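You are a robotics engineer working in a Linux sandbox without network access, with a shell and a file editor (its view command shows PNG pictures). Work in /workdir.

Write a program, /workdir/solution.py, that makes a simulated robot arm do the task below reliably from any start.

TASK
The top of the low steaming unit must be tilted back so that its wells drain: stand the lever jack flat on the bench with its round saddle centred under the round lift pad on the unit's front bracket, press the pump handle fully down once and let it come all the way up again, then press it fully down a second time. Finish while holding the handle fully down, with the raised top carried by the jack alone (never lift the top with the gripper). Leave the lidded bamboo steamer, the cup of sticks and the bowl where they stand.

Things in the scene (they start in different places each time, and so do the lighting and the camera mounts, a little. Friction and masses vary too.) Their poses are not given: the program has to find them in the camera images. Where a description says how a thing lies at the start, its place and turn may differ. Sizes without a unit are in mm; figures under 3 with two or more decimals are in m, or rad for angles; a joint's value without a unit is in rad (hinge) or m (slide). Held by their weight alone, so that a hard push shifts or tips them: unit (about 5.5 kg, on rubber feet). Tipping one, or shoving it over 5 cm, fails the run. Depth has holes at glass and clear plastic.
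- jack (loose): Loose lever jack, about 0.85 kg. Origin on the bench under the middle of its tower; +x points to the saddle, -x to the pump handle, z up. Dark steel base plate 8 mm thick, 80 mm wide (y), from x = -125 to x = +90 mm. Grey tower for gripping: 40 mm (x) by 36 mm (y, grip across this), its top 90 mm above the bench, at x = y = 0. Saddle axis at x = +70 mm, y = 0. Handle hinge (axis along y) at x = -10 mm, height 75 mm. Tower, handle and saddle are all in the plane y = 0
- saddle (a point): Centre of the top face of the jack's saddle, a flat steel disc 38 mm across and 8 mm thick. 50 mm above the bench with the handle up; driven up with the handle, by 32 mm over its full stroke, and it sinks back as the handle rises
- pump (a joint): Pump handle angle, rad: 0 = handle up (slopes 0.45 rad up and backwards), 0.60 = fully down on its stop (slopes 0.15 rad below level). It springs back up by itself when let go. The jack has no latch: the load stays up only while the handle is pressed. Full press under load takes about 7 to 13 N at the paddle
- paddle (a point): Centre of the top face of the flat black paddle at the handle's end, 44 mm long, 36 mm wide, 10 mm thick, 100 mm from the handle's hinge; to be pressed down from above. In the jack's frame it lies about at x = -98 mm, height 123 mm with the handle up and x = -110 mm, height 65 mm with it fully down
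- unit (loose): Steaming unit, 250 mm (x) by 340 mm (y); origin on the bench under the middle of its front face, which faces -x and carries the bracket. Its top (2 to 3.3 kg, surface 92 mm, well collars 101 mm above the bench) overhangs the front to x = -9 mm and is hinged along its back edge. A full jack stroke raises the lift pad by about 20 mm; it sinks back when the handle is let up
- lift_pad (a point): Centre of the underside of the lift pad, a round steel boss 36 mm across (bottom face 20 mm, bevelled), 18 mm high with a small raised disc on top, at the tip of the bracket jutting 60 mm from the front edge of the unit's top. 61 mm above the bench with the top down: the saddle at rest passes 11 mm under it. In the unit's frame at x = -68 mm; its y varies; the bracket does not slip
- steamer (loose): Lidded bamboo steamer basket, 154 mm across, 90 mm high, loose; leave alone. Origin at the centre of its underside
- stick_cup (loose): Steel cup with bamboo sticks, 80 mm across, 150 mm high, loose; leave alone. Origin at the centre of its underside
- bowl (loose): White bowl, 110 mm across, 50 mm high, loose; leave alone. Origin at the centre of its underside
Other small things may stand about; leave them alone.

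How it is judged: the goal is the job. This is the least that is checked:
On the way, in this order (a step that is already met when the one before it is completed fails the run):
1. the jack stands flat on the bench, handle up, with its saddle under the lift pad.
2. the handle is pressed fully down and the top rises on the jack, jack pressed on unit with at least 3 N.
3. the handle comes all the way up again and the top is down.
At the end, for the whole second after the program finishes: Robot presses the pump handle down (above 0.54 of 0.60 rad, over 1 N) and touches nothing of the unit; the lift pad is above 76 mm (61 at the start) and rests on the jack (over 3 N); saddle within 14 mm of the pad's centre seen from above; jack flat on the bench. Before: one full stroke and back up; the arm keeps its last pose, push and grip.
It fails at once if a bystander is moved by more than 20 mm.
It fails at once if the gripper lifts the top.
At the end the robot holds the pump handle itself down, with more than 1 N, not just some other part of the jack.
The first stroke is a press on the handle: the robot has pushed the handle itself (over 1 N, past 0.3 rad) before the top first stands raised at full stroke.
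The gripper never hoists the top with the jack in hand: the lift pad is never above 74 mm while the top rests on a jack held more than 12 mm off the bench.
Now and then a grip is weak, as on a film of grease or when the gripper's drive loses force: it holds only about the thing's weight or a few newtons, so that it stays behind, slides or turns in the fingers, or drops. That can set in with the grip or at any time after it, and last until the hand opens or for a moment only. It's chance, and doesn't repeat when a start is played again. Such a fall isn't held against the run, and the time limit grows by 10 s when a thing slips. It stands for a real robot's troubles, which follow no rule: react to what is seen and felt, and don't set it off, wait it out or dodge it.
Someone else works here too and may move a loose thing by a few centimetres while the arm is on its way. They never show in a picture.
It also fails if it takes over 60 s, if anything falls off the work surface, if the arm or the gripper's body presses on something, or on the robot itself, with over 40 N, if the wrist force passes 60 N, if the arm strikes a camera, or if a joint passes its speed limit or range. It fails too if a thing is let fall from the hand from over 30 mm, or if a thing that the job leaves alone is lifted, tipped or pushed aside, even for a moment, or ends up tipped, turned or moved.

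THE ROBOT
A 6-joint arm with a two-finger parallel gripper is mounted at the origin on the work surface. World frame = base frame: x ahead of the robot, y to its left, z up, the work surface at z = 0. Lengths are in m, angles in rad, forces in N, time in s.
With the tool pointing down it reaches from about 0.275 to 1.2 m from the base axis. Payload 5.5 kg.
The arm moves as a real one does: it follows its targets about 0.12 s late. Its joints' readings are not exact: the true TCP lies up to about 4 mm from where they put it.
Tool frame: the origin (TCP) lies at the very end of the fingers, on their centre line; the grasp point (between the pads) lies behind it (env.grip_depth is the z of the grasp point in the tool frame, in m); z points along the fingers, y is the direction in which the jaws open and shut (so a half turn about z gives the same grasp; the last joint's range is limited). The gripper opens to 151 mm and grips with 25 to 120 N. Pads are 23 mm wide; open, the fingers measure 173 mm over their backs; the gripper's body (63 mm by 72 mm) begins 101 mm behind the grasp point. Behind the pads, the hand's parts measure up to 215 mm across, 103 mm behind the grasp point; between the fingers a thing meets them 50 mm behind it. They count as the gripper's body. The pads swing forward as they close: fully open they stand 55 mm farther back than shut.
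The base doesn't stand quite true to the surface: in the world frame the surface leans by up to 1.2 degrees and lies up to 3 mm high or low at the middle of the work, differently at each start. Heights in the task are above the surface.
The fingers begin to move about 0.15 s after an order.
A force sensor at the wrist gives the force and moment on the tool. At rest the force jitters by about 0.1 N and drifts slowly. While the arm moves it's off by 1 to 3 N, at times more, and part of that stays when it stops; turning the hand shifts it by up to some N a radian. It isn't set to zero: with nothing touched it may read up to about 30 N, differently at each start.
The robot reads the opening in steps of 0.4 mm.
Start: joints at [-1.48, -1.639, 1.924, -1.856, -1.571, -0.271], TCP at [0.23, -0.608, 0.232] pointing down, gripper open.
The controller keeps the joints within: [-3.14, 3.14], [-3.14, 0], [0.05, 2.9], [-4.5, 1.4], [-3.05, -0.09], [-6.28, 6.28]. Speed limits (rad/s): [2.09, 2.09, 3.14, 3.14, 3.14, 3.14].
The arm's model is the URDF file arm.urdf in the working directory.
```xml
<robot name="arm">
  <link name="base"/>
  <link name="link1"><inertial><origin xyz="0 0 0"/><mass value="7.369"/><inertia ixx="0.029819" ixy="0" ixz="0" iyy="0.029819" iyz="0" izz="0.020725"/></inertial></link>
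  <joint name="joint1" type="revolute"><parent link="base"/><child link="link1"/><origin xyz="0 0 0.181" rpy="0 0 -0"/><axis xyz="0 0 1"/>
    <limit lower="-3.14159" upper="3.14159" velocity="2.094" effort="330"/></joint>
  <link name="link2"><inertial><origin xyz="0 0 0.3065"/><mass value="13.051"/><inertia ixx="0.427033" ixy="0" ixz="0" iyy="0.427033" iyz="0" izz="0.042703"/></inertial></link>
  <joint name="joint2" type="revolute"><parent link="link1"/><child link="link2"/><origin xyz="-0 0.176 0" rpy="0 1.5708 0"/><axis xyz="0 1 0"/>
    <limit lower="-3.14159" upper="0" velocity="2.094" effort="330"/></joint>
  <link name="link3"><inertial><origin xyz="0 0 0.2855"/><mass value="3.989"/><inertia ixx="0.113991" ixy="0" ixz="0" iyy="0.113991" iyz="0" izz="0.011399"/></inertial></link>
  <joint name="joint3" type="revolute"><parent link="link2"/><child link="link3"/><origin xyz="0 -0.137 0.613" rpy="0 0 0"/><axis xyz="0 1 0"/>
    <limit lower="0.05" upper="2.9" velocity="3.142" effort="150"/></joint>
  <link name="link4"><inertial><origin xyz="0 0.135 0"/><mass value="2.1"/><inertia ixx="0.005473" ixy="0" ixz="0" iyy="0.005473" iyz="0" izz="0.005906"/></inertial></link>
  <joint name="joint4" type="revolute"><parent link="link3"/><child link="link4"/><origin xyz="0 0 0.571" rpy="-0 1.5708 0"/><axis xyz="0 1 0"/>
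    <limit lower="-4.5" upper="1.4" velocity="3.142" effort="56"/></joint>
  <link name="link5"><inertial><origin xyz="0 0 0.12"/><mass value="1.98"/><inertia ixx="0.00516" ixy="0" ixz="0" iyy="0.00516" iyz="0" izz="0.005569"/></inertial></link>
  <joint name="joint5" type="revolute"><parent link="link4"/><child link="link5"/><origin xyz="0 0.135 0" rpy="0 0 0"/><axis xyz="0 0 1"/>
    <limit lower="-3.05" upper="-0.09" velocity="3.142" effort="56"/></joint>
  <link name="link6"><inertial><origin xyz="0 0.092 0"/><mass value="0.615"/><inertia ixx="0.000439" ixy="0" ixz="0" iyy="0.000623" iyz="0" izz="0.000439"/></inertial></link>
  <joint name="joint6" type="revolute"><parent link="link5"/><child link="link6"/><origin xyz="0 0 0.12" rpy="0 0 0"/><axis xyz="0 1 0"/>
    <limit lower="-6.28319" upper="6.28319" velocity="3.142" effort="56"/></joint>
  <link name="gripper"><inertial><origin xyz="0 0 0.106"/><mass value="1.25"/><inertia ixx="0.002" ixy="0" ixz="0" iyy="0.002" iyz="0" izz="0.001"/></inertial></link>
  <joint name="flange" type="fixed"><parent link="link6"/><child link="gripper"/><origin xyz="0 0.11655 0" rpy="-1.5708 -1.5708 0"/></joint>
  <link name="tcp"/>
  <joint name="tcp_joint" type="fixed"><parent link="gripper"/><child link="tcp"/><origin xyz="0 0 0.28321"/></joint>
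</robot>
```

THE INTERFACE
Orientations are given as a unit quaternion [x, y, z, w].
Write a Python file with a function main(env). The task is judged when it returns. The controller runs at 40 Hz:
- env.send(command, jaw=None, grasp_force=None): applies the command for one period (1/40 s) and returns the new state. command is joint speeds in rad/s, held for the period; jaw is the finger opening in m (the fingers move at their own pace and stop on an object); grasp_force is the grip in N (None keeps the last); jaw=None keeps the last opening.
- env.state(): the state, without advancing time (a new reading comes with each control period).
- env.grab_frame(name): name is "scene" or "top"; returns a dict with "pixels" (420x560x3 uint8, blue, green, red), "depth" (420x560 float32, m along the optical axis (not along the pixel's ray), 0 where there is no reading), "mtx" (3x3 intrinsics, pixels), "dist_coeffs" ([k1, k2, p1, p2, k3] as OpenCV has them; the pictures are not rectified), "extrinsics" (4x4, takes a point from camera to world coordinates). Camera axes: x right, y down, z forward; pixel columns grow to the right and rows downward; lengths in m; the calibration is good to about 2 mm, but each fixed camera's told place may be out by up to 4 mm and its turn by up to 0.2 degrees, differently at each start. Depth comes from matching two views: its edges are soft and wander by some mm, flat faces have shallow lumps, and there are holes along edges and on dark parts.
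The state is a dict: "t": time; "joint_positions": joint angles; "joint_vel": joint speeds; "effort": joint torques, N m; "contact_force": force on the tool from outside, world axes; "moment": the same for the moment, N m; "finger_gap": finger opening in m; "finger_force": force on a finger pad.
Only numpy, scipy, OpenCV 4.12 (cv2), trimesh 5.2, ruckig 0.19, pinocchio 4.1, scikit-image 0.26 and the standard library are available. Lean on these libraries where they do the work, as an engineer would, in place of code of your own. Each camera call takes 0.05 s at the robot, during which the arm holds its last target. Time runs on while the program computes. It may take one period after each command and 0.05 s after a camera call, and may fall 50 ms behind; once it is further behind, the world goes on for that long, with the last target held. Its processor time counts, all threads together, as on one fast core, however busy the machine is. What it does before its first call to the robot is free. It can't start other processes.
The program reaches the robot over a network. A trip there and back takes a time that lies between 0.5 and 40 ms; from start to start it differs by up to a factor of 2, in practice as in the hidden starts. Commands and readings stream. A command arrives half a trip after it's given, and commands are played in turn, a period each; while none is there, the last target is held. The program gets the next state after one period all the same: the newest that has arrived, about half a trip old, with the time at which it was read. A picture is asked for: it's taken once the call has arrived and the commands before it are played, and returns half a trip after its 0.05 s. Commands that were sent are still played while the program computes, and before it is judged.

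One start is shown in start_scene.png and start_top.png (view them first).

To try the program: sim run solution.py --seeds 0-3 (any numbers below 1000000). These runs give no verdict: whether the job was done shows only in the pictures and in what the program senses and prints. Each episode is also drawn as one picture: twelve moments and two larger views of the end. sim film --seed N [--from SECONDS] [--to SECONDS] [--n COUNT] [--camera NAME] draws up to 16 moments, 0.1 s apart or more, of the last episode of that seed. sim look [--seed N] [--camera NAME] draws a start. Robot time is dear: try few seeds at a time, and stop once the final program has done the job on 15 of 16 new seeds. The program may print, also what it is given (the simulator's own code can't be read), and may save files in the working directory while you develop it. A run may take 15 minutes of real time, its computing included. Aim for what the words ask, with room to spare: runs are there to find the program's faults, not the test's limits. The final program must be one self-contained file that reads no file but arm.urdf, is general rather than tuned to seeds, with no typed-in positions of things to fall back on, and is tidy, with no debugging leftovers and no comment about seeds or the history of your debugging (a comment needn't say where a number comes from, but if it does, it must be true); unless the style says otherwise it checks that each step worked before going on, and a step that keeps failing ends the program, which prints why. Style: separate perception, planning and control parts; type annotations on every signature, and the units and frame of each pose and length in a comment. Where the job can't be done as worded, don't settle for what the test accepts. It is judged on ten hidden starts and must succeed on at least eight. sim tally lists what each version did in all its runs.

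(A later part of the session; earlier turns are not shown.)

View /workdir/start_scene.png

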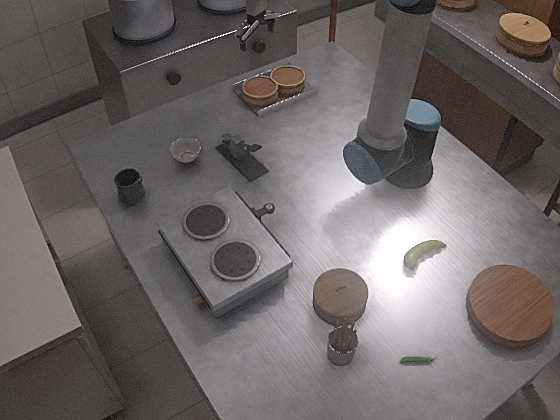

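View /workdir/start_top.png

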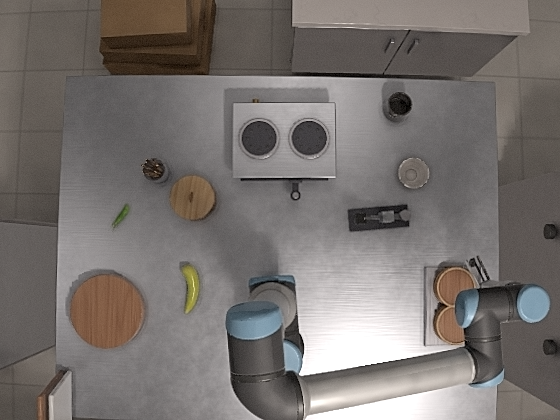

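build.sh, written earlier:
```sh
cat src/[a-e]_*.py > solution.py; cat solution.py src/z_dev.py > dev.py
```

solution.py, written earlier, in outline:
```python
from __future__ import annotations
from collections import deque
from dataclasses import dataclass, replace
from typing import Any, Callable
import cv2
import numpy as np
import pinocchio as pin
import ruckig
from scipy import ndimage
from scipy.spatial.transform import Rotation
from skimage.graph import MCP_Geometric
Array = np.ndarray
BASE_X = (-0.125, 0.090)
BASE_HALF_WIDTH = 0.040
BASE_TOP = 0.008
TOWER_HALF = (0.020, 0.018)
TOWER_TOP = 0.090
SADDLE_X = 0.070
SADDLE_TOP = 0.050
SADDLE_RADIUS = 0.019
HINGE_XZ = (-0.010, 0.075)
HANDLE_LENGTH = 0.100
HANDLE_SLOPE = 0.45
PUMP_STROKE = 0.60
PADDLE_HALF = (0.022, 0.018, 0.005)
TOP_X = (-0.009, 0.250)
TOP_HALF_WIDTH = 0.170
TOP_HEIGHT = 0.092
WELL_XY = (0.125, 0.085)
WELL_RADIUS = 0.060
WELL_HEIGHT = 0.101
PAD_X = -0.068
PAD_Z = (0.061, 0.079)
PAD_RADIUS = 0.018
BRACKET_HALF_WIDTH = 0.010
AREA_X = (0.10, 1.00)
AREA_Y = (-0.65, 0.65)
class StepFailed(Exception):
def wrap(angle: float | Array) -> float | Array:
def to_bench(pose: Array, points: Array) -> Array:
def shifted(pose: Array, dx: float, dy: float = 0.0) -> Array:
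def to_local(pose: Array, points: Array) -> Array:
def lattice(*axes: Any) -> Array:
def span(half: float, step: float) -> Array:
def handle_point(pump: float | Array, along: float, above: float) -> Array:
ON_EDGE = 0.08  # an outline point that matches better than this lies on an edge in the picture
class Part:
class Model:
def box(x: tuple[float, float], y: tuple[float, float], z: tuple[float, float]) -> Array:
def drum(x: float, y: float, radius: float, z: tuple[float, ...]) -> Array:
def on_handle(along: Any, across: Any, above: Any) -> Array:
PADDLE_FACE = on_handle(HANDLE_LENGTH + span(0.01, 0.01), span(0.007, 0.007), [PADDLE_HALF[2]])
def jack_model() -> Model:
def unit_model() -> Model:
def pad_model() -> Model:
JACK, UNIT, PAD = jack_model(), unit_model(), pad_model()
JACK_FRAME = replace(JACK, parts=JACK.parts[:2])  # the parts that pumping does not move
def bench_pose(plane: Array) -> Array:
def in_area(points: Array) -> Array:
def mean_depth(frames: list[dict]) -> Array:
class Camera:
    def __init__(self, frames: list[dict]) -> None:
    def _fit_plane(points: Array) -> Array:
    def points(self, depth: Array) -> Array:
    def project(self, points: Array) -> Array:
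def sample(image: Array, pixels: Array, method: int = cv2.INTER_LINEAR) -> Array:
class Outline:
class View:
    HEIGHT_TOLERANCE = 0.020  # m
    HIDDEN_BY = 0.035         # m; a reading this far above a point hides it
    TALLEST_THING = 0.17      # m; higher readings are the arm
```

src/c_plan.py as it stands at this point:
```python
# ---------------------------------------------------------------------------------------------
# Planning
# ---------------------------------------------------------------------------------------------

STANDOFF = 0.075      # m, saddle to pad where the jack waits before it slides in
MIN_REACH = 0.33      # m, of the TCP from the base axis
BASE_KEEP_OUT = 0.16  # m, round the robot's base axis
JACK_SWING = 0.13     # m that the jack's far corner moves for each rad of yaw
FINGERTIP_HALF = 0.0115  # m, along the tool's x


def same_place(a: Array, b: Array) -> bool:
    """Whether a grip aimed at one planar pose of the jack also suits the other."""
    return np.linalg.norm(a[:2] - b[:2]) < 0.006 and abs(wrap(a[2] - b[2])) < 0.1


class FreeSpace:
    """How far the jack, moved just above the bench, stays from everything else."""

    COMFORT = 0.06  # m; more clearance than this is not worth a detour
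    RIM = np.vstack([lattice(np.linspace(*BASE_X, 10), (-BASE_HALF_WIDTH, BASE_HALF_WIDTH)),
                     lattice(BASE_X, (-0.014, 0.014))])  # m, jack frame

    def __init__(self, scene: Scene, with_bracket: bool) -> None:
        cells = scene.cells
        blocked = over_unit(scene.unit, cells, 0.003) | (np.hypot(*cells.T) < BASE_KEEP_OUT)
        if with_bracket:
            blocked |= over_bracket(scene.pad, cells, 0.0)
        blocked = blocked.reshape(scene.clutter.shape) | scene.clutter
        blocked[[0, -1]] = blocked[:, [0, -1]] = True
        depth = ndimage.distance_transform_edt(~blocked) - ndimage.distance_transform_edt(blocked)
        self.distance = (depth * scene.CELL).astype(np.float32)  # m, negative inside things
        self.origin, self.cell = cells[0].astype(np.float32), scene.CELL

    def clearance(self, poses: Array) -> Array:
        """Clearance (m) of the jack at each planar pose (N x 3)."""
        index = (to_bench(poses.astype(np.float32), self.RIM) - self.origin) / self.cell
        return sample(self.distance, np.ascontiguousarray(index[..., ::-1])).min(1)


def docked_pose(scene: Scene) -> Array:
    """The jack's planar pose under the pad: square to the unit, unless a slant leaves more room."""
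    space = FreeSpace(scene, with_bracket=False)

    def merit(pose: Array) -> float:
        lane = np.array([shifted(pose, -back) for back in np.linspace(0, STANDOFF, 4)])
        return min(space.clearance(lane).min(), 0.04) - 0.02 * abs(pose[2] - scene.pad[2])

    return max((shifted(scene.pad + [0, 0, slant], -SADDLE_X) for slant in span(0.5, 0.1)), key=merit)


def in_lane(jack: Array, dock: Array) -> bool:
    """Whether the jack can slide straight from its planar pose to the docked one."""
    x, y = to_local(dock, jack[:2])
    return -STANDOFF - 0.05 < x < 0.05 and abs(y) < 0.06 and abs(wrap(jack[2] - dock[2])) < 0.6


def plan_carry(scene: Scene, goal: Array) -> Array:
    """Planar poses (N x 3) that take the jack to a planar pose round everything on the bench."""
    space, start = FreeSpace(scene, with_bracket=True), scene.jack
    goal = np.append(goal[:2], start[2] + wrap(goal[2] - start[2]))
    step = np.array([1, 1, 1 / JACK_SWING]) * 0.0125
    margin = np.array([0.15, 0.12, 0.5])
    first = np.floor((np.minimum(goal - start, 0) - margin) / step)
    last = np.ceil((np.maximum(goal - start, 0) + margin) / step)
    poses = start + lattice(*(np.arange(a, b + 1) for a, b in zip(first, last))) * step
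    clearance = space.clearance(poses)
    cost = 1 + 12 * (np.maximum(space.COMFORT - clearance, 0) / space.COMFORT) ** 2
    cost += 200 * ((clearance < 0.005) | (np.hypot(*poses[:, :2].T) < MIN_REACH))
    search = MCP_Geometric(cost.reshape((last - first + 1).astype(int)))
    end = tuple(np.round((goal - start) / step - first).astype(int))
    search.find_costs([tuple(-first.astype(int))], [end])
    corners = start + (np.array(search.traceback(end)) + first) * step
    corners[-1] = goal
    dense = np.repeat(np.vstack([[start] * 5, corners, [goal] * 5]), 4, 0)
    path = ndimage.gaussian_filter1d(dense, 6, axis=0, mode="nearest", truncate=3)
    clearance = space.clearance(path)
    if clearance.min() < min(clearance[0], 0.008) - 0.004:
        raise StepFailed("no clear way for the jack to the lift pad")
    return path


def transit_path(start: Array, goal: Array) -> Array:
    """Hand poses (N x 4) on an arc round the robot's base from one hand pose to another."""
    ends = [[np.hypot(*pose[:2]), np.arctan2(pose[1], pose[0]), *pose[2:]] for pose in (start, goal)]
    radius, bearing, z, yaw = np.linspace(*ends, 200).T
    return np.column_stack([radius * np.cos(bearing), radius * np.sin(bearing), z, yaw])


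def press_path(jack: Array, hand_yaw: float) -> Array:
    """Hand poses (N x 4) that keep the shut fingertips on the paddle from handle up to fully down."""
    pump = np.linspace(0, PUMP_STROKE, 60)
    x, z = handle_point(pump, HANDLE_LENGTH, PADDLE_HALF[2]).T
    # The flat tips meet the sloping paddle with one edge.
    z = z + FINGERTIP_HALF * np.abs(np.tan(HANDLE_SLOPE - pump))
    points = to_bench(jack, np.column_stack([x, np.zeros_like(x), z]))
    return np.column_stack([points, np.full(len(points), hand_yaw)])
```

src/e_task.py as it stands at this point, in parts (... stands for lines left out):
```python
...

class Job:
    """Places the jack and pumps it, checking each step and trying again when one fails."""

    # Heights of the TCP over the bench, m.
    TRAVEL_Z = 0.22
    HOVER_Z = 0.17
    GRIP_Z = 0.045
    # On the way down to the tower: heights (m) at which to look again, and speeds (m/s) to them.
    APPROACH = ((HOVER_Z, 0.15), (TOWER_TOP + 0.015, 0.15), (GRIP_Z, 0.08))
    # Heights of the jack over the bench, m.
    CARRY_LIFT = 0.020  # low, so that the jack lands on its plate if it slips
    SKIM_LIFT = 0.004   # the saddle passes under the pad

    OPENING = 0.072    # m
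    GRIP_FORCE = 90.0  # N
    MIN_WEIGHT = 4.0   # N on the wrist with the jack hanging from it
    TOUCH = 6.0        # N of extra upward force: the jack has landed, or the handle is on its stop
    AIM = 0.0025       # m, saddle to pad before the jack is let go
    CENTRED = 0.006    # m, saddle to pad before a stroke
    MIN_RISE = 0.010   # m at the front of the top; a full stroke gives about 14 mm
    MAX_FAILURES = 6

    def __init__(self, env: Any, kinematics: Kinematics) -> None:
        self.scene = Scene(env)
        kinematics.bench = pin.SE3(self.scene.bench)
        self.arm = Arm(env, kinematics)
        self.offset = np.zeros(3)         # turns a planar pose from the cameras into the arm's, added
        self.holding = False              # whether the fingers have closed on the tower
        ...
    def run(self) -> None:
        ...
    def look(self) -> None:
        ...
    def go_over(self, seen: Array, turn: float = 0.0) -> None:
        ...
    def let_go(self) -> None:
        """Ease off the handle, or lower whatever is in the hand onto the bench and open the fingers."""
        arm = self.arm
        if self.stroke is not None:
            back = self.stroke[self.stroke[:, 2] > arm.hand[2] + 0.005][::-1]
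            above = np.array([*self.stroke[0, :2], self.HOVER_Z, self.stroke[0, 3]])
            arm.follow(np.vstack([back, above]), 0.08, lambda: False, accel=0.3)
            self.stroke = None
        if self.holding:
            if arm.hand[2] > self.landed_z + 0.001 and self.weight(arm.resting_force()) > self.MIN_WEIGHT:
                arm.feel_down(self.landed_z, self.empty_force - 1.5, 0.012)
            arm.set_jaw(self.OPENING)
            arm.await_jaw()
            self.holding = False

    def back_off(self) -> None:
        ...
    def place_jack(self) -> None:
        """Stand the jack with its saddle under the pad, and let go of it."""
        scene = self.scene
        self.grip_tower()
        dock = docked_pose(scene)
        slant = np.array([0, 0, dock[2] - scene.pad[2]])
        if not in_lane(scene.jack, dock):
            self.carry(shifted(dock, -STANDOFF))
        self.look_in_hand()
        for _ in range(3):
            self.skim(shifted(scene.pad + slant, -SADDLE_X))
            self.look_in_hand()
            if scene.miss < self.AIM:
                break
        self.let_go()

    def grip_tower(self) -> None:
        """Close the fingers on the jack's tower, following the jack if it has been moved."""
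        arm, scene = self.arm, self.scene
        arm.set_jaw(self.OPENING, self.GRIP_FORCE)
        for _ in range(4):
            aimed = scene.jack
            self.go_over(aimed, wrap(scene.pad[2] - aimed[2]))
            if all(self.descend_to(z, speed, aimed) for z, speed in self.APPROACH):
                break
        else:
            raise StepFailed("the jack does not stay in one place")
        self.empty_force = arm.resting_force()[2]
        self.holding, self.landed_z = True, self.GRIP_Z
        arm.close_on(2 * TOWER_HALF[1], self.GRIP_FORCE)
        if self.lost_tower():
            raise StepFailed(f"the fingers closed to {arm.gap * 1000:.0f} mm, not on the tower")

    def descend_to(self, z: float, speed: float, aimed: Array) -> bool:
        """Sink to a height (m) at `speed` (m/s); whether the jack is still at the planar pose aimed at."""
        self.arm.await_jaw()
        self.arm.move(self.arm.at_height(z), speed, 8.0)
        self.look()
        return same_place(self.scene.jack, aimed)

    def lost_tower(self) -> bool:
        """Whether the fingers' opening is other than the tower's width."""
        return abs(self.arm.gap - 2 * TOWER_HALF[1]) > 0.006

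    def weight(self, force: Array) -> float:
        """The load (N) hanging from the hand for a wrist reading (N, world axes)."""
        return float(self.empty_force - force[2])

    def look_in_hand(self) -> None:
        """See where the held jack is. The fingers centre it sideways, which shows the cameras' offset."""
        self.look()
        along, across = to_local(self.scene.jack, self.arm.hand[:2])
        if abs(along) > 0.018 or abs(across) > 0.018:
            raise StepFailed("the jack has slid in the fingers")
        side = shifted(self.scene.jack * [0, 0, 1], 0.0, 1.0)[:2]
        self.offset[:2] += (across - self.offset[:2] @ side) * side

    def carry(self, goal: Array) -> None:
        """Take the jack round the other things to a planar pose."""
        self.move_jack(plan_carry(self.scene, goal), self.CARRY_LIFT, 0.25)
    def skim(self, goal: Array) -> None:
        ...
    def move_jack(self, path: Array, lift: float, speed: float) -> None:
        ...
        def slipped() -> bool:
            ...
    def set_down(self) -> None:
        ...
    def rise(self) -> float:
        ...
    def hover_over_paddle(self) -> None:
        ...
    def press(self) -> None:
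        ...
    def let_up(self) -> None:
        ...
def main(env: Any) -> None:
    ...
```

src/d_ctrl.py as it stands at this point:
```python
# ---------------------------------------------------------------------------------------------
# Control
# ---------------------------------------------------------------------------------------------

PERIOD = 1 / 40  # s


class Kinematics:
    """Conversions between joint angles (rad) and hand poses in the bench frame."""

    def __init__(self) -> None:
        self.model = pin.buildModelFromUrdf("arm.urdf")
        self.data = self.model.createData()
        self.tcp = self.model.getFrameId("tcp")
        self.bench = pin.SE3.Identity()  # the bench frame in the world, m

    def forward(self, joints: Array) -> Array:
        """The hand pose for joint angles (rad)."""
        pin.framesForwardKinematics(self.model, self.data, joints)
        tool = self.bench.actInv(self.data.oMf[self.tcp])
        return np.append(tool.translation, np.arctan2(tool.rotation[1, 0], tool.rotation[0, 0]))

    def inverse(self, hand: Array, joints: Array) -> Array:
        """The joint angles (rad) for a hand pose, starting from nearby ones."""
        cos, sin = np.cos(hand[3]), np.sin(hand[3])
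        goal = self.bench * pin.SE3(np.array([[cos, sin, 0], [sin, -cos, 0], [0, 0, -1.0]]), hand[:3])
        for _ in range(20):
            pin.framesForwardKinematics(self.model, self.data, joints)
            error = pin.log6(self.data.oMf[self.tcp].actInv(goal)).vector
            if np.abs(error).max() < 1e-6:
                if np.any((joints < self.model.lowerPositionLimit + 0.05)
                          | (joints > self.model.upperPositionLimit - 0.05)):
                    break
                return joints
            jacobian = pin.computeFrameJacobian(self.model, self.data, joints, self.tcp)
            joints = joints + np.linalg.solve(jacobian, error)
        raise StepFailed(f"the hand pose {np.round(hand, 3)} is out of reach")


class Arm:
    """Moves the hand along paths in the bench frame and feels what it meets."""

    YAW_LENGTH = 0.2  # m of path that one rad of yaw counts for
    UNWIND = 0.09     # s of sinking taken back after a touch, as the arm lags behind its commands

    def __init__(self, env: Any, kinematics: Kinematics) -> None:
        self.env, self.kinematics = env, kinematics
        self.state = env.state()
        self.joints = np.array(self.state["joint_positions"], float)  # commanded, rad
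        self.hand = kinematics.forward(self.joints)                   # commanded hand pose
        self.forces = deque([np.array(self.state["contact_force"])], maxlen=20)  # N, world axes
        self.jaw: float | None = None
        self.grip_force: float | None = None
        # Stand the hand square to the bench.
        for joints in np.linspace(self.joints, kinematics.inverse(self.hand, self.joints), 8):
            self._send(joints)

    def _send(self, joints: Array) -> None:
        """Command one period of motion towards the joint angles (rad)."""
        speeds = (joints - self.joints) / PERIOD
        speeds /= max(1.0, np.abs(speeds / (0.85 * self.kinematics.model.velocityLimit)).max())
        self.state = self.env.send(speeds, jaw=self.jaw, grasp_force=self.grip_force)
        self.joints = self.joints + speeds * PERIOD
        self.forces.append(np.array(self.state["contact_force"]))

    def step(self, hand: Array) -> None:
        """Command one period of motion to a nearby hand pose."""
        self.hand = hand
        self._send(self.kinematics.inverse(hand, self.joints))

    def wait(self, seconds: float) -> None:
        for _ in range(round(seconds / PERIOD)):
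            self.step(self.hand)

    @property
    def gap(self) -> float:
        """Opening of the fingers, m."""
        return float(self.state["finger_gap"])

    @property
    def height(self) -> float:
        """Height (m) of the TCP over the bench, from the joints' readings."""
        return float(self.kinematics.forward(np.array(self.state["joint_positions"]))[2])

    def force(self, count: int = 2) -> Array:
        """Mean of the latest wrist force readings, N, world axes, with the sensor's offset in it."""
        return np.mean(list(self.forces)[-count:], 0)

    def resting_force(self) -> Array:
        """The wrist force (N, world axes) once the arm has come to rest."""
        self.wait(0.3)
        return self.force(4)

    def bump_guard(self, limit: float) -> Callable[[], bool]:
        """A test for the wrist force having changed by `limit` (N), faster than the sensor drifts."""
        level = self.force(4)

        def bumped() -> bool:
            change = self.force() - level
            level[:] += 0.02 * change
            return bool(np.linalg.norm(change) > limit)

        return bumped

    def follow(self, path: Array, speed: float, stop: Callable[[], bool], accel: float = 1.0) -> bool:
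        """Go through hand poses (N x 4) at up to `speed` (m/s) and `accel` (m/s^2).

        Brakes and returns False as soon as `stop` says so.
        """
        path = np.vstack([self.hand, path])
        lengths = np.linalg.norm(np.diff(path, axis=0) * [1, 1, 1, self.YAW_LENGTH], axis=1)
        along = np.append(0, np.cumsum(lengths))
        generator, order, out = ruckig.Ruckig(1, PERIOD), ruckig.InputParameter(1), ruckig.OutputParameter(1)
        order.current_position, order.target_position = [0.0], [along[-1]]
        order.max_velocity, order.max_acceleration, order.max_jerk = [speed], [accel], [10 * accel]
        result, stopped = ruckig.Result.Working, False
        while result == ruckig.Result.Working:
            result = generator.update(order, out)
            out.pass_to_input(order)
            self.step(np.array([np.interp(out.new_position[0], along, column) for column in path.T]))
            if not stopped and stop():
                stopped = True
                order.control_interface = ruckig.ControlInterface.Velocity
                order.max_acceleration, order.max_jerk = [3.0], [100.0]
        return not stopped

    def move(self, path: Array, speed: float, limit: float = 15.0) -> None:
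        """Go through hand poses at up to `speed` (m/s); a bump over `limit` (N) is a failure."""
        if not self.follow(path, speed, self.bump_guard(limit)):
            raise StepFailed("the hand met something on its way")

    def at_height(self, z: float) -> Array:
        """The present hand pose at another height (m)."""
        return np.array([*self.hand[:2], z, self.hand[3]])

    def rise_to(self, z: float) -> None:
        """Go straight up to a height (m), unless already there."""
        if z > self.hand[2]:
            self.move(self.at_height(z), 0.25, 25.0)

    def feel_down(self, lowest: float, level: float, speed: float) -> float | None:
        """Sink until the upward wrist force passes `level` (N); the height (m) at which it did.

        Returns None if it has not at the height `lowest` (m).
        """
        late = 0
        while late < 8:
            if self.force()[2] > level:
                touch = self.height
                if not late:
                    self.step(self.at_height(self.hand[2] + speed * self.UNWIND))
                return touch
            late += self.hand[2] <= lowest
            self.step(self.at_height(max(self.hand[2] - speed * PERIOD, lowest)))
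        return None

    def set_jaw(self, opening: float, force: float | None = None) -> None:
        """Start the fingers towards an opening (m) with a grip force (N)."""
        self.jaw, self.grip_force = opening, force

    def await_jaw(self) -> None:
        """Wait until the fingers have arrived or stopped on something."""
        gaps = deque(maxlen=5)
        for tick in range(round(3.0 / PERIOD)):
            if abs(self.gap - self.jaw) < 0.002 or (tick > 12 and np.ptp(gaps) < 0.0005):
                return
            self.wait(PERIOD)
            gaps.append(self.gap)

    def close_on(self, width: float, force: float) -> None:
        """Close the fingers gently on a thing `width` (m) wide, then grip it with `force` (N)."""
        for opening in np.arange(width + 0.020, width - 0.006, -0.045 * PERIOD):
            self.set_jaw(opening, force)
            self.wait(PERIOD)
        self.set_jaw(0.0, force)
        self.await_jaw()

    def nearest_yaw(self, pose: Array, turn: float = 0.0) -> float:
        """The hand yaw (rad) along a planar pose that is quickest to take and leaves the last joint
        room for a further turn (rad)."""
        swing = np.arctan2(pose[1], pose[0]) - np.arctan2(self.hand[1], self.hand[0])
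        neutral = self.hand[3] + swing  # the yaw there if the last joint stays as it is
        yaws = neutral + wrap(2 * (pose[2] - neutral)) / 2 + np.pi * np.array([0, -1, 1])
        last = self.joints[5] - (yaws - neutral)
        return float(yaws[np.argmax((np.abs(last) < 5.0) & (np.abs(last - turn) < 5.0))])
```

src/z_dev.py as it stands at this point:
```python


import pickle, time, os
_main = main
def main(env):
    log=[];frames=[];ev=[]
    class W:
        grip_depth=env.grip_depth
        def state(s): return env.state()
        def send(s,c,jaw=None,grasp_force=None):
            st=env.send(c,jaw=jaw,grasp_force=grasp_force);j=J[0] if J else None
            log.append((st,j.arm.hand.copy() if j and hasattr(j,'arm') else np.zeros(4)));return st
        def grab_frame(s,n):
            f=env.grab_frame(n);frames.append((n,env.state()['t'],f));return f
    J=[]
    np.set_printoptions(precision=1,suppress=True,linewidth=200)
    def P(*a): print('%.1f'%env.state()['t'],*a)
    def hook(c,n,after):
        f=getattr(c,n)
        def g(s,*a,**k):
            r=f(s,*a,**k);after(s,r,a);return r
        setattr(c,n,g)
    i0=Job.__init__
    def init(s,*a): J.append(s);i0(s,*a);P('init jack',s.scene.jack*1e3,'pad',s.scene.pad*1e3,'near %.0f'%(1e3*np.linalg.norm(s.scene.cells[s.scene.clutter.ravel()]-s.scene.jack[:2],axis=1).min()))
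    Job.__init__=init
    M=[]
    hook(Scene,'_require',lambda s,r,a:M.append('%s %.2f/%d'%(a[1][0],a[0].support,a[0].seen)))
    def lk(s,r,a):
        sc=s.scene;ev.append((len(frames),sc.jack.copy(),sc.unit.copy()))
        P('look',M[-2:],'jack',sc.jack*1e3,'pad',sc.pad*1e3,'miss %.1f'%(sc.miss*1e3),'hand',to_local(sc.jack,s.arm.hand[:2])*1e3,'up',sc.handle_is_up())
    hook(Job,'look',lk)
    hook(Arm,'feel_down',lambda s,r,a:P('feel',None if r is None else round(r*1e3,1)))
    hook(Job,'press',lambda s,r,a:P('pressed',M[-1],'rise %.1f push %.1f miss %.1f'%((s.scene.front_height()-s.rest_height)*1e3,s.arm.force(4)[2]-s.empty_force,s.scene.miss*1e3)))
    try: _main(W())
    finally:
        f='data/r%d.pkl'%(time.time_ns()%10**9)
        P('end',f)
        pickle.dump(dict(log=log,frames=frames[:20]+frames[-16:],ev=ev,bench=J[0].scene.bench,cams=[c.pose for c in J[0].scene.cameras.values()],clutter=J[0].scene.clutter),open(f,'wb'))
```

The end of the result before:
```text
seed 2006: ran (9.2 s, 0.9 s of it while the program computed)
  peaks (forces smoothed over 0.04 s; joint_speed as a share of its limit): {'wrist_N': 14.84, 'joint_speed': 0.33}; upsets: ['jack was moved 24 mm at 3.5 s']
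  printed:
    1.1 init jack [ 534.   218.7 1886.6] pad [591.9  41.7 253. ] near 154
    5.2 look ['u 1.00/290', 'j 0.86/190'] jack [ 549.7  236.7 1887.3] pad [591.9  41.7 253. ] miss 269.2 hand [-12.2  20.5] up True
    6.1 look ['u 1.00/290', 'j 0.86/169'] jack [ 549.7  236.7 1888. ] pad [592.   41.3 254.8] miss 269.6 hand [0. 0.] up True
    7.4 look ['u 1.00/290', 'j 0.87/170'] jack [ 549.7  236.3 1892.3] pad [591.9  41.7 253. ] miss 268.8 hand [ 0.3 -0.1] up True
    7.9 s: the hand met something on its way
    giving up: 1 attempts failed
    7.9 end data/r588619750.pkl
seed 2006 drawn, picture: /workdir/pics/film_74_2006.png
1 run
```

```bash
cd /workdir; cat > t10.py <<'E'
import pickle,sys
from solution import *
np.set_printoptions(precision=1,suppress=True,linewidth=200)
class Env:
    def __init__(s,fr):s.fr=fr;s.k=0
    def grab_frame(s,n):
        m,t,f=s.fr[s.k];assert m==n;s.k+=1;return f
D=pickle.load(open('data/r588619750.pkl','rb'));sc=Scene(Env(D['frames']));k,j,u=D['ev'][-1]
print('tower in unit',to_local(u,j[:2])*1e3,j[2]-u[2]);print('corner in jack',to_local(j,shifted(u,-.009,.17)[:2])*1e3,to_local(j,shifted(u,-.009,.1)[:2])*1e3,'pad',to_local(j,sc.pad[:2])*1e3)
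K=Kinematics();K.bench=pin.SE3(D['bench'])
F0=D['log'][-25][0]['contact_force']
for s,h in D['log'][-16:]:print(s['t'],K.forward(s['joint_positions'])[2]*1e3,s['contact_force']-F0,s['finger_gap'])
f=D['frames'][-1][2];cam=sc.cameras['scene'];h=D['log'][-1][1]
ims=[]
for n,i in(('scene',-1),('top',-3)):
    f=D['frames'][i][2];cam=sc.cameras[n];S=6
    uu,vv=cam.project(np.array([[j[0],j[1],.15]]))[0].astype(int)
    im=cv2.resize((255*(f['pixels'][vv-70:vv+70,uu-60:uu+60]/255)**.7).astype(np.uint8),None,fx=S,fy=S,interpolation=cv2.INTER_CUBIC)
    for q in cam.project(to_bench(j,lattice([0.],[-.08,-.06,-.04,.04,.06,.08],.105+np.arange(0,.13,.02)))):
        cv2.circle(im,tuple(np.round((q-[uu-60,vv-70]+.5)*S).astype(int).tolist()),2,(0,0,255),-1)
    ims.append(im)
cv2.imwrite('pics/z.png',np.hstack(ims))
E
python3 t10.py
```

View /workdir/pics/z.png

```text
tower in unit [-60.2 182.3] 1.639271264367817
corner in jack [-15.8 -50.2] [-85.6 -45.4] pad [-198.    21.4]
7.5167 104.63820858463644 [-0.5 -0.1  1.3] 0.07182000000000001
7.5417 104.16152247385554 [-0.4 -0.3  1.7] 0.07182000000000001
7.5667 103.40404575595876 [-0.4 -0.2  1.8] 0.07182000000000001
7.5917 102.2827137000766 [-0.2  0.1  1.7] 0.07182000000000001
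7.6167 100.8738518405698 [-0.3 -0.2  1.9] 0.07182000000000001
7.6417 99.2373774994058 [-0.2  0.3  1.3] 0.07182000000000001
7.6667 97.4286609892217 [-0.1 -0.3  1.6] 0.07182000000000001
7.6917 95.53163124280412 [-0.2 -0.2  1.2] 0.07182000000000001
7.7167 93.59093170012763 [-0.4 -0.7  1.5] 0.07182000000000001
7.7417 91.60633781491987 [-0.1 -0.4  1.3] 0.07182000000000001
7.7667 89.6421492667138 [ 0.1 -0.6  1.3] 0.07182000000000001
7.7917 87.63671629453084 [-0.2 -0.5  1.2] 0.07182000000000001
7.8167 85.69094026442725 [-3.5 -1.  18.1] 0.072198
7.8417 83.88322806796742 [-11.4  -2.4  14. ] 0.07182000000000001
7.8667 81.7887667270547 [-11.9  -2.3  14.1] 0.07182000000000001
7.8917 79.78552716276432 [-10.7  -2.3  11.5] 0.07182000000000001
```

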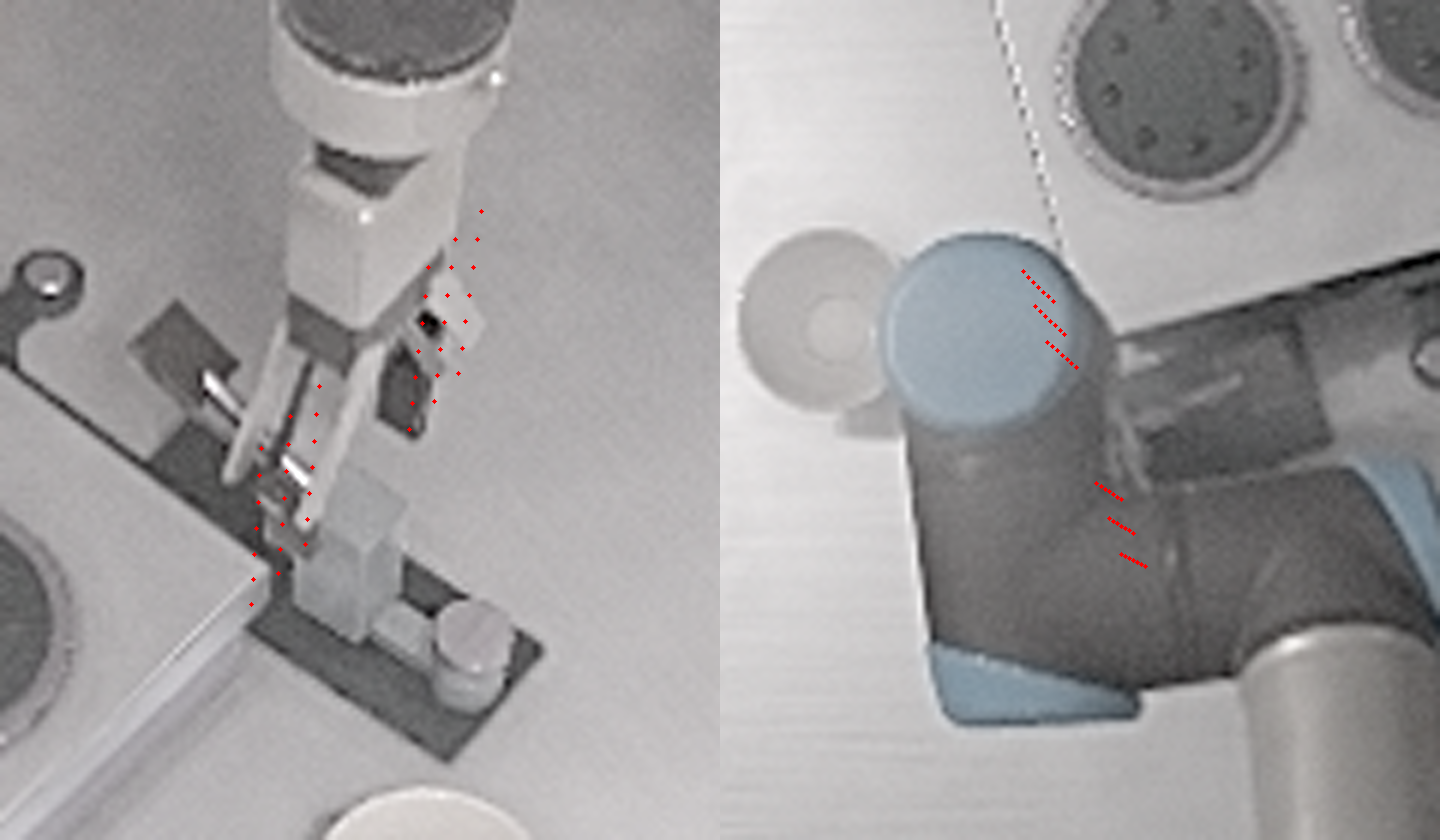

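```bash
cd /workdir; python3 - <<'E'
p='src/c_plan.py';s=open(p).read()
a=s.index("STANDOFF =");b=s.index("def same_place")
s=s[:a]+'''STANDOFF = 0.075          # m, saddle to pad where the jack waits before it slides in
MIN_REACH = 0.33          # m, of the TCP from the base axis
BASE_KEEP_OUT = 0.16      # m, round the robot's base axis
JACK_SWING = 0.13         # m that the jack's far corner moves for each rad of yaw
FINGERTIP_HALF = 0.0115   # m, along the tool's x
FINGER_THICKNESS = 0.011  # m, from a pad's face to the finger's back
KNUCKLE_REACH = 0.050     # m, from a pad's face to the outside of the linkage above it, with margin
PAD_STANDOFF = (0.026, 0.036)  # m, least and usual distance of an open pad from the tower's axis


@dataclass
class Grip:
    """How the open fingers go down round the tower."""
    opening: float  # m
    shift: float    # m, of the hand along the jack's y, away from whatever stands near
    tight: bool     # whether a finger has less room than usual


def plan_grip(scene: Scene) -> Grip:
    """Fit the open hand between the tower and the things on either side of the jack."""
    x, y = to_local(scene.jack, scene.cells).T
    clutter = scene.clutter.ravel()
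    things = clutter | over_unit(scene.unit, scene.cells, 0.0) | over_bracket(scene.pad, scene.cells, 0.0)
    by_plate = things & (x > BASE_X[0]) & (x < BASE_X[1])
    by_knuckles = clutter & (np.abs(x) < 0.04)  # the unit is lower than the knuckles; these may not be
    faces = []
    for out in (y, -y):
        room = out[by_plate & (out > 0)].min(initial=1.0)
        high_room = out[by_knuckles & (out > 0)].min(initial=1.0)
        midway = (TOWER_HALF[1] + room - FINGER_THICKNESS) / 2
        faces.append(float(np.clip(min(midway, high_room - KNUCKLE_REACH), *PAD_STANDOFF)))
    return Grip(sum(faces), (faces[0] - faces[1]) / 2, min(faces) < PAD_STANDOFF[1])


'''+s[b:]
open(p,'w').write(s)
p='src/e_task.py';s=open(p).read()
a=s.index("    GRIP_Z = 0.045");b=s.index("    # Heights of the jack over")
s=s[:a]+'''    PEEK_Z = TOWER_TOP + 0.015  # for a look just before the fingers pass the tower's top
    GRIP_Z = 0.065              # high, so that the knuckles stay above the unit and the steamer
'''+s[b:]
s=s.replace("    OPENING = 0.072    # m\n","    RELEASE = 0.058    # m, opening of the fingers to let go\n")
s=s.replace("    MAX_FAILURES = 6\n","    NUDGES = (0.0, 0.005, -0.005, 0.009, -0.009)  # m, sideways, tried in turn while a finger lands\n    MAX_FAILURES = 6\n")
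s=s.replace("            arm.set_jaw(self.OPENING)\n","            arm.set_jaw(self.RELEASE)\n")
s=s.replace('''        self.grip_tower()
        dock = docked_pose(scene)''','''        self.grip_tower()
        self.look_in_hand()
        dock = docked_pose(scene)''').replace('''            self.carry(shifted(dock, -STANDOFF))
        self.look_in_hand()
''','''            self.carry(shifted(dock, -STANDOFF))
            self.look_in_hand()
''')
a=s.index("    def grip_tower");b=s.index("    def lost_tower")
s=s[:a]+'''    def grip_tower(self) -> None:
        """Close the fingers on the jack's tower."""
        arm = self.arm
        self.straddle_tower()
        self.empty_force = arm.resting_force()[2]
        self.holding, self.landed_z = True, self.GRIP_Z
        arm.close_on(2 * TOWER_HALF[1], self.GRIP_FORCE)
        if self.lost_tower():
            raise StepFailed(f"the fingers closed to {arm.gap * 1000:.0f} mm, not on the tower")

    def straddle_tower(self) -> None:
        """Bring the open fingers down round the tower, following the jack if it has been moved."""
        arm, scene = self.arm, self.scene
        landings = 0
        for _ in range(len(self.NUDGES) + 3):
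            aimed, grip = scene.jack, plan_grip(scene)
            arm.set_jaw(grip.opening, self.GRIP_FORCE)
            shift = grip.shift + np.copysign(1, grip.shift) * self.NUDGES[landings % len(self.NUDGES)]
            self.go_over(shifted(aimed, 0.0, shift), wrap(scene.pad[2] - aimed[2]))
            arm.await_jaw()
            if not self.jack_still_at(aimed):
                continue
            arm.move(arm.at_height(self.PEEK_Z), 0.15, 8.0)
            if not self.jack_still_at(aimed):
                continue
            if not arm.follow(arm.at_height(self.GRIP_Z), 0.012 if grip.tight else 0.05, arm.bump_guard(5.0)):
                print(f"{arm.state['t']:.1f} s: a finger landed on something beside the tower")
                landings += 1
                arm.rise_to(self.HOVER_Z)
            elif self.jack_still_at(aimed):
                return
        raise StepFailed("cannot get the fingers round the tower")

    def jack_still_at(self, pose: Array) -> bool:
        """Look, and say whether the jack still stands at a planar pose."""
        self.look()
        return same_place(self.scene.jack, pose)

'''+s[b:]
s=s.replace("np.arange(width + 0.020, width - 0.006","np.arange(width + 0.020, width - 0.006")
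open(p,'w').write(s)
p='src/d_ctrl.py';s=open(p).read()
s=s.replace("np.arange(width + 0.020, width - 0.006, -0.045 * PERIOD)","np.arange(min(self.gap, width + 0.030), width - 0.006, -0.05 * PERIOD)")
s=s.replace('''            self.move(self.at_height(z), 0.25, 25.0)''','''            self.move(self.at_height(z), 0.25, 40.0)''')
s=s.replace('''    def wait(self, seconds: float) -> None:
''','''    def wait(self, seconds: float) -> None:
        """Hold the hand where it is."""
''')
s=s.replace('''        generator, order, out = ruckig.Ruckig(1, PERIOD), ruckig.InputParameter(1), ruckig.OutputParameter(1)
''','''        generator = ruckig.Ruckig(1, PERIOD)
        order, out = ruckig.InputParameter(1), ruckig.OutputParameter(1)
''')
s=s.replace('''        self.jaw: float | None = None
        self.grip_force: float | None = None
''','''        self.jaw: float | None = None         # commanded opening, m
        self.grip_force: float | None = None  # N
''')
open(p,'w').write(s)
p='src/z_dev.py';s=open(p).read()
s=s.replace("    try: _main","    g0=plan_grip\n    def pg(sc):\n        g=g0(sc);P(g);return g\n    globals()['plan_grip']=pg\n    try: _main")
open(p,'w').write(s)
E
sh build.sh; sim run dev.py --seeds 2006,11,118,126 | cut -c1-190
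```

```text
seed 2006: ran (47.18 s, 3.19 s of it while the program computed)
  peaks (forces smoothed over 0.04 s; joint_speed as a share of its limit): {'wrist_N': 25.96, 'joint_speed': 0.33}; upsets: ['jack was moved 24 mm at 3.7 s']
  printed:
    1.3 init jack [ 534.   218.7 1886.6] pad [591.9  41.7 253. ] near 154
    1.3 Grip(opening=0.072, shift=0.0, tight=False)
    5.3 look ['u 1.00/290', 'j 0.88/193'] jack [ 549.7  236.7 1886.6] pad [591.9  41.7 253. ] miss 269.2 hand [-12.2  20.5] up True
    5.3 Grip(opening=0.062, shift=0.004999999999999999, tight=True)
    6.2 look ['u 1.00/290', 'j 0.85/177'] jack [ 549.7  236.7 1889.1] pad [591.9  41.7 253. ] miss 269.2 hand [0. 5.] up True
    7.4 look ['u 1.00/290', 'j 0.86/180'] jack [ 549.7  236.7 1887.9] pad [591.9  41.7 253. ] miss 269.2 hand [0. 5.] up True
    11.4 look ['u 1.00/290', 'j 0.83/183'] jack [ 549.7  236.7 1888.8] pad [591.9  41.7 253. ] miss 269.2 hand [0. 5.] up True
    13.3 look ['u 1.00/290', 'j 0.87/193'] jack [ 549.3  236.3 1894.4] pad [591.9  41.7 253. ] miss 268.9 hand [0.2 4.6] up True
    14.2 s: the jack did not come up with the hand
    16.1 look ['u 1.00/290', 'j 0.87/180'] jack [ 548.7  236.3 1898. ] pad [591.9  41.7 253. ] miss 269.0 hand [0.1 3.9] up True
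    16.1 Grip(opening=0.062, shift=0.004999999999999999, tight=True)
    16.9 look ['u 1.00/290', 'j 0.87/187'] jack [ 548.7  236.3 1898. ] pad [592.   41.3 254.8] miss 269.5 hand [0.  9.6] up True
    18.1 look ['u 1.00/290', 'j 0.86/190'] jack [ 548.7  236.3 1897.3] pad [591.9  41.7 253. ] miss 269.0 hand [0.  9.6] up True
    22.1 look ['u 1.00/290', 'j 0.87/189'] jack [ 549.   236.1 1894.5] pad [591.9  41.7 253. ] miss 268.8 hand [0.3 9.8] up True
    24.0 look ['u 1.00/290', 'j 0.86/184'] jack [ 544.3  234.5 1908.4] pad [591.9  41.7 253. ] miss 268.3 hand [0.4 4.9] up True
    29.0 feel 66.0
    29.5 look ['u 1.00/290', 'j 0.93/148'] jack [455.5   3.4 255.5] pad [591.9  41.7 253. ] miss 71.7 hand [-7.8  2.6] up True
    32.2 feel 66.1
    32.6 look ['u 1.00/290', 'j 0.87/128'] jack [523.8  24.2 253.6] pad [591.9  41.7 253. ] miss 0.3 hand [-7.5  2.5] up True
    35.0 look ['u 1.00/290', 'j 0.86/198'] jack [523.1  24.6 258.6] pad [591.9  41.7 253. ] miss 1.3 hand [-102.2    2.5] up True
    39.1 feel 70.2
    39.6 pressed p 0.95/142 rise 15.0 push 22.5 miss 0.9
    41.9 look ['u 1.00/290', 'j 0.84/200'] jack [523.1  24.6 262.2] pad [591.9  41.7 253. ] miss 1.5 hand [-102.7    2.9] up True
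    45.2 feel 70.2
    45.8 pressed p 0.93/145 rise 14.5 push 22.4 miss 0.8
    done: holding the second stroke with 22 N, front of the top 15 mm up, saddle 0.8 mm from the middle of the pad
    45.8 end data/r695973077.pkl
seed 11: ran (35.63 s, 2.53 s of it while the program computed)
  peaks (forces smoothed over 0.04 s; joint_speed as a share of its limit): {'wrist_N': 23.37, 'joint_speed': 0.41}
  printed:
    1.6 init jack [  566.7  -243.  -1743.4] pad [568.8 -75.9 126.9] near 120
    1.6 Grip(opening=0.06591852621877592, shift=-0.003040736890612041, tight=True)
    4.4 look ['u 1.00/288', 'j 0.91/114'] jack [  567.   -242.7 -1742.3] pad [568.8 -75.9 126.9] miss 236.2 hand [ 0.4 -3.3] up True
    5.6 look ['u 1.00/288', 'j 0.89/106'] jack [  567.   -242.3 -1741.3] pad [568.8 -75.9 126.9] miss 235.8 hand [ 0.7 -3.3] up True
    9.6 look ['u 1.00/288', 'j 0.92/103'] jack [  567.   -242.7 -1741.3] pad [568.8 -75.9 126.9] miss 236.2 hand [ 0.4 -3.3] up True
    11.4 look ['u 1.00/288', 'j 0.90/105'] jack [  562.7  -242.  -1743.8] pad [568.8 -75.9 126.9] miss 235.8 hand [0.3 1.1] up True
    16.8 feel 65.7
    17.5 look ['u 1.00/288', 'j 0.91/176'] jack [422.7 -93.9 128. ] pad [568.8 -75.9 126.9] miss 77.3 hand [ 3.6 -0.9] up True
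    20.2 feel 66.0
    20.7 look ['u 1.00/288', 'j 0.88/149'] jack [499.1 -85.1 122.9] pad [568.8 -75.9 126.9] miss 0.7 hand [ 4.  -0.6] up True
    23.1 look ['u 1.00/288', 'j 0.89/221'] jack [498.7 -84.1 129.7] pad [568.8 -75.9 126.9] miss 1.1 hand [-96.6  -1. ] up True
    27.4 feel 68.3
    27.9 pressed p 0.93/149 rise 14.7 push 18.9 miss 1.1
    30.2 look ['u 1.00/288', 'j 0.89/219'] jack [499.1 -84.1 131.8] pad [568.8 -75.9 126.9] miss 1.1 hand [-97.2  -0.4] up True
    33.7 feel 68.2
    34.2 pressed p 0.92/152 rise 15.1 push 20.8 miss 0.9
    done: holding the second stroke with 21 N, front of the top 15 mm up, saddle 0.9 mm from the middle of the pad
    34.2 end data/r290043594.pkl
seed 118: ran (33.78 s, 2.37 s of it while the program computed)
  peaks (forces smoothed over 0.04 s; joint_speed as a share of its limit): {'wrist_N': 24.41, 'joint_speed': 0.4}; upsets: ['jack was moved 15 mm at 2.8 s']
  printed:
    1.5 init jack [ 497.  -342.   710.9] pad [ 591.9  103.7 -114.4] near 131
    1.5 Grip(opening=0.072, shift=0.0, tight=False)
    4.3 look ['u 1.00/288', 'j 0.96/184'] jack [ 483.  -336.7  722.7] pad [ 591.9  103.2 -112.6] miss 397.6 hand [  7.  -13.3] up False
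    4.3 Grip(opening=0.072, shift=0.0, tight=False)
    5.3 look ['u 1.00/288', 'j 0.96/191'] jack [ 482.7 -336.7  719.5] pad [ 591.9  103.7 -114.4] miss 398.3 hand [ 0.3 -0.2] up True
    6.6 look ['u 1.00/288', 'j 0.96/184'] jack [ 482.7 -336.   714.5] pad [ 591.9  103.7 -114.4] miss 397.8 hand [-0.2 -0.7] up True
    8.1 look ['u 1.00/288', 'j 0.97/185'] jack [ 483.  -335.7  713.7] pad [ 591.9  103.7 -114.4] miss 397.5 hand [-0.7 -0.8] up True
    10.0 look ['u 1.00/288', 'j 0.95/184'] jack [ 482.7 -336.3  719.4] pad [ 591.9  103.7 -114.4] miss 397.9 hand [ 0.  -0.5] up True
    14.9 feel 66.1
    15.4 look ['u 1.00/288', 'j 0.94/150'] jack [451.   61.4 294.2] pad [ 591.9  103.7 -114.4] miss 77.1 hand [2.3 0.4] up True
    18.1 feel 66.4
    18.6 look ['u 1.00/288', 'j 0.80/136'] jack [524.7  84.3 284.8] pad [ 591.9  103.7 -114.4] miss 0.3 hand [2.2 0.1] up True
    20.9 look ['u 1.00/288', 'j 0.87/216'] jack [523.4  84.  270.5] pad [ 591.9  103.7 -114.4] miss 1.5 hand [-96.3  -1.3] up True
    25.5 feel 65.3
    26.0 pressed p 0.90/159 rise 15.1 push 18.5 miss 1.2
    28.3 look ['u 1.00/288', 'j 0.86/222'] jack [524.1  84.  268.7] pad [ 591.9  103.7 -114.4] miss 1.2 hand [-98.3   0.1] up True
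    31.8 feel 65.1
    32.4 pressed p 0.90/164 rise 14.9 push 21.1 miss 1.1
    done: holding the second stroke with 21 N, front of the top 15 mm up, saddle 1.1 mm from the middle of the pad
    32.4 end data/r61195568.pkl
seed 126: ran (38.27 s, 2.02 s of it while the program computed)
  peaks (forces smoothed over 0.04 s; joint_speed as a share of its limit): {'wrist_N': 26.32, 'joint_speed': 0.46}; upsets: ['jack was moved 18 mm at 4.5 s']
  printed:
    1.0 init jack [  544.7   350.7 -1690.1] pad [519.2  39.5 -58.2] near 120
    1.0 Grip(opening=0.06761513628586492, shift=-0.0021924318570675366, tight=True)
    5.4 look ['u 1.00/288', 'j 0.90/155'] jack [  546.3   370.  -1694. ] pad [519.2  39.5 -58.2] miss 261.7 hand [19.4 -1.5] up True
    5.4 Grip(opening=0.06681639677335681, shift=-0.0025918016133215926, tight=True)
    6.4 look ['u 1.00/288', 'j 0.88/142'] jack [  546.    370.  -1697.6] pad [519.2  39.5 -58.2] miss 261.7 hand [-0.  -2.3] up True
    7.6 look ['u 1.00/288', 'j 0.90/133'] jack [  546.3   370.  -1695.1] pad [519.2  39.5 -58.2] miss 261.7 hand [ 0.  -2.6] up True
    11.6 look ['u 1.00/288', 'j 0.90/131'] jack [  546.3   370.  -1695.1] pad [519.2  39.5 -58.2] miss 261.7 hand [ 0.  -2.6] up True
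    13.4 look ['u 1.00/288', 'j 0.91/142'] jack [  543.    370.7 -1699.4] pad [519.2  39.5 -58.2] miss 262.1 hand [0.2 0.8] up True
    18.8 feel 65.7
    19.5 look ['u 1.00/288', 'j 0.94/204'] jack [376.1  50.  -57.5] pad [519.2  39.5 -58.2] miss 73.5 hand [-0.5 -2.1] up True
    22.1 feel 65.9
    22.6 look ['u 1.00/288', 'j 0.83/172'] jack [449.3  43.6 -59.3] pad [519.2  39.5 -58.2] miss 0.1 hand [-0.5 -2.1] up True
    25.1 look ['u 1.00/288', 'j 0.85/248'] jack [449.   43.9 -61.1] pad [519.2  39.5 -58.2] miss 0.4 hand [-96.7  -2.6] up True
    29.8 feel 63.7
    30.4 pressed p 0.92/162 rise 15.3 push 20.2 miss 0.6
    32.8 look ['u 1.00/288', 'j 0.86/252'] jack [450.3  43.6 -62.9] pad [519.2  39.5 -58.2] miss 1.0 hand [-98.4  -2.1] up True
    36.3 feel 63.6
    36.9 pressed p 0.91/166 rise 14.2 push 21.6 miss 1.4
    done: holding the second stroke with 22 N, front of the top 14 mm up, saddle 1.4 mm from the middle of the pad
    36.9 end data/r529844105.pkl
seed 11 drawn, picture: /workdir/pics/film_78_11.png
seed 118 drawn, picture: /workdir/pics/film_78_118.png
seed 126 drawn, picture: /workdir/pics/film_78_126.png
seed 2006 drawn, picture: /workdir/pics/film_78_2006.png
4 run
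```

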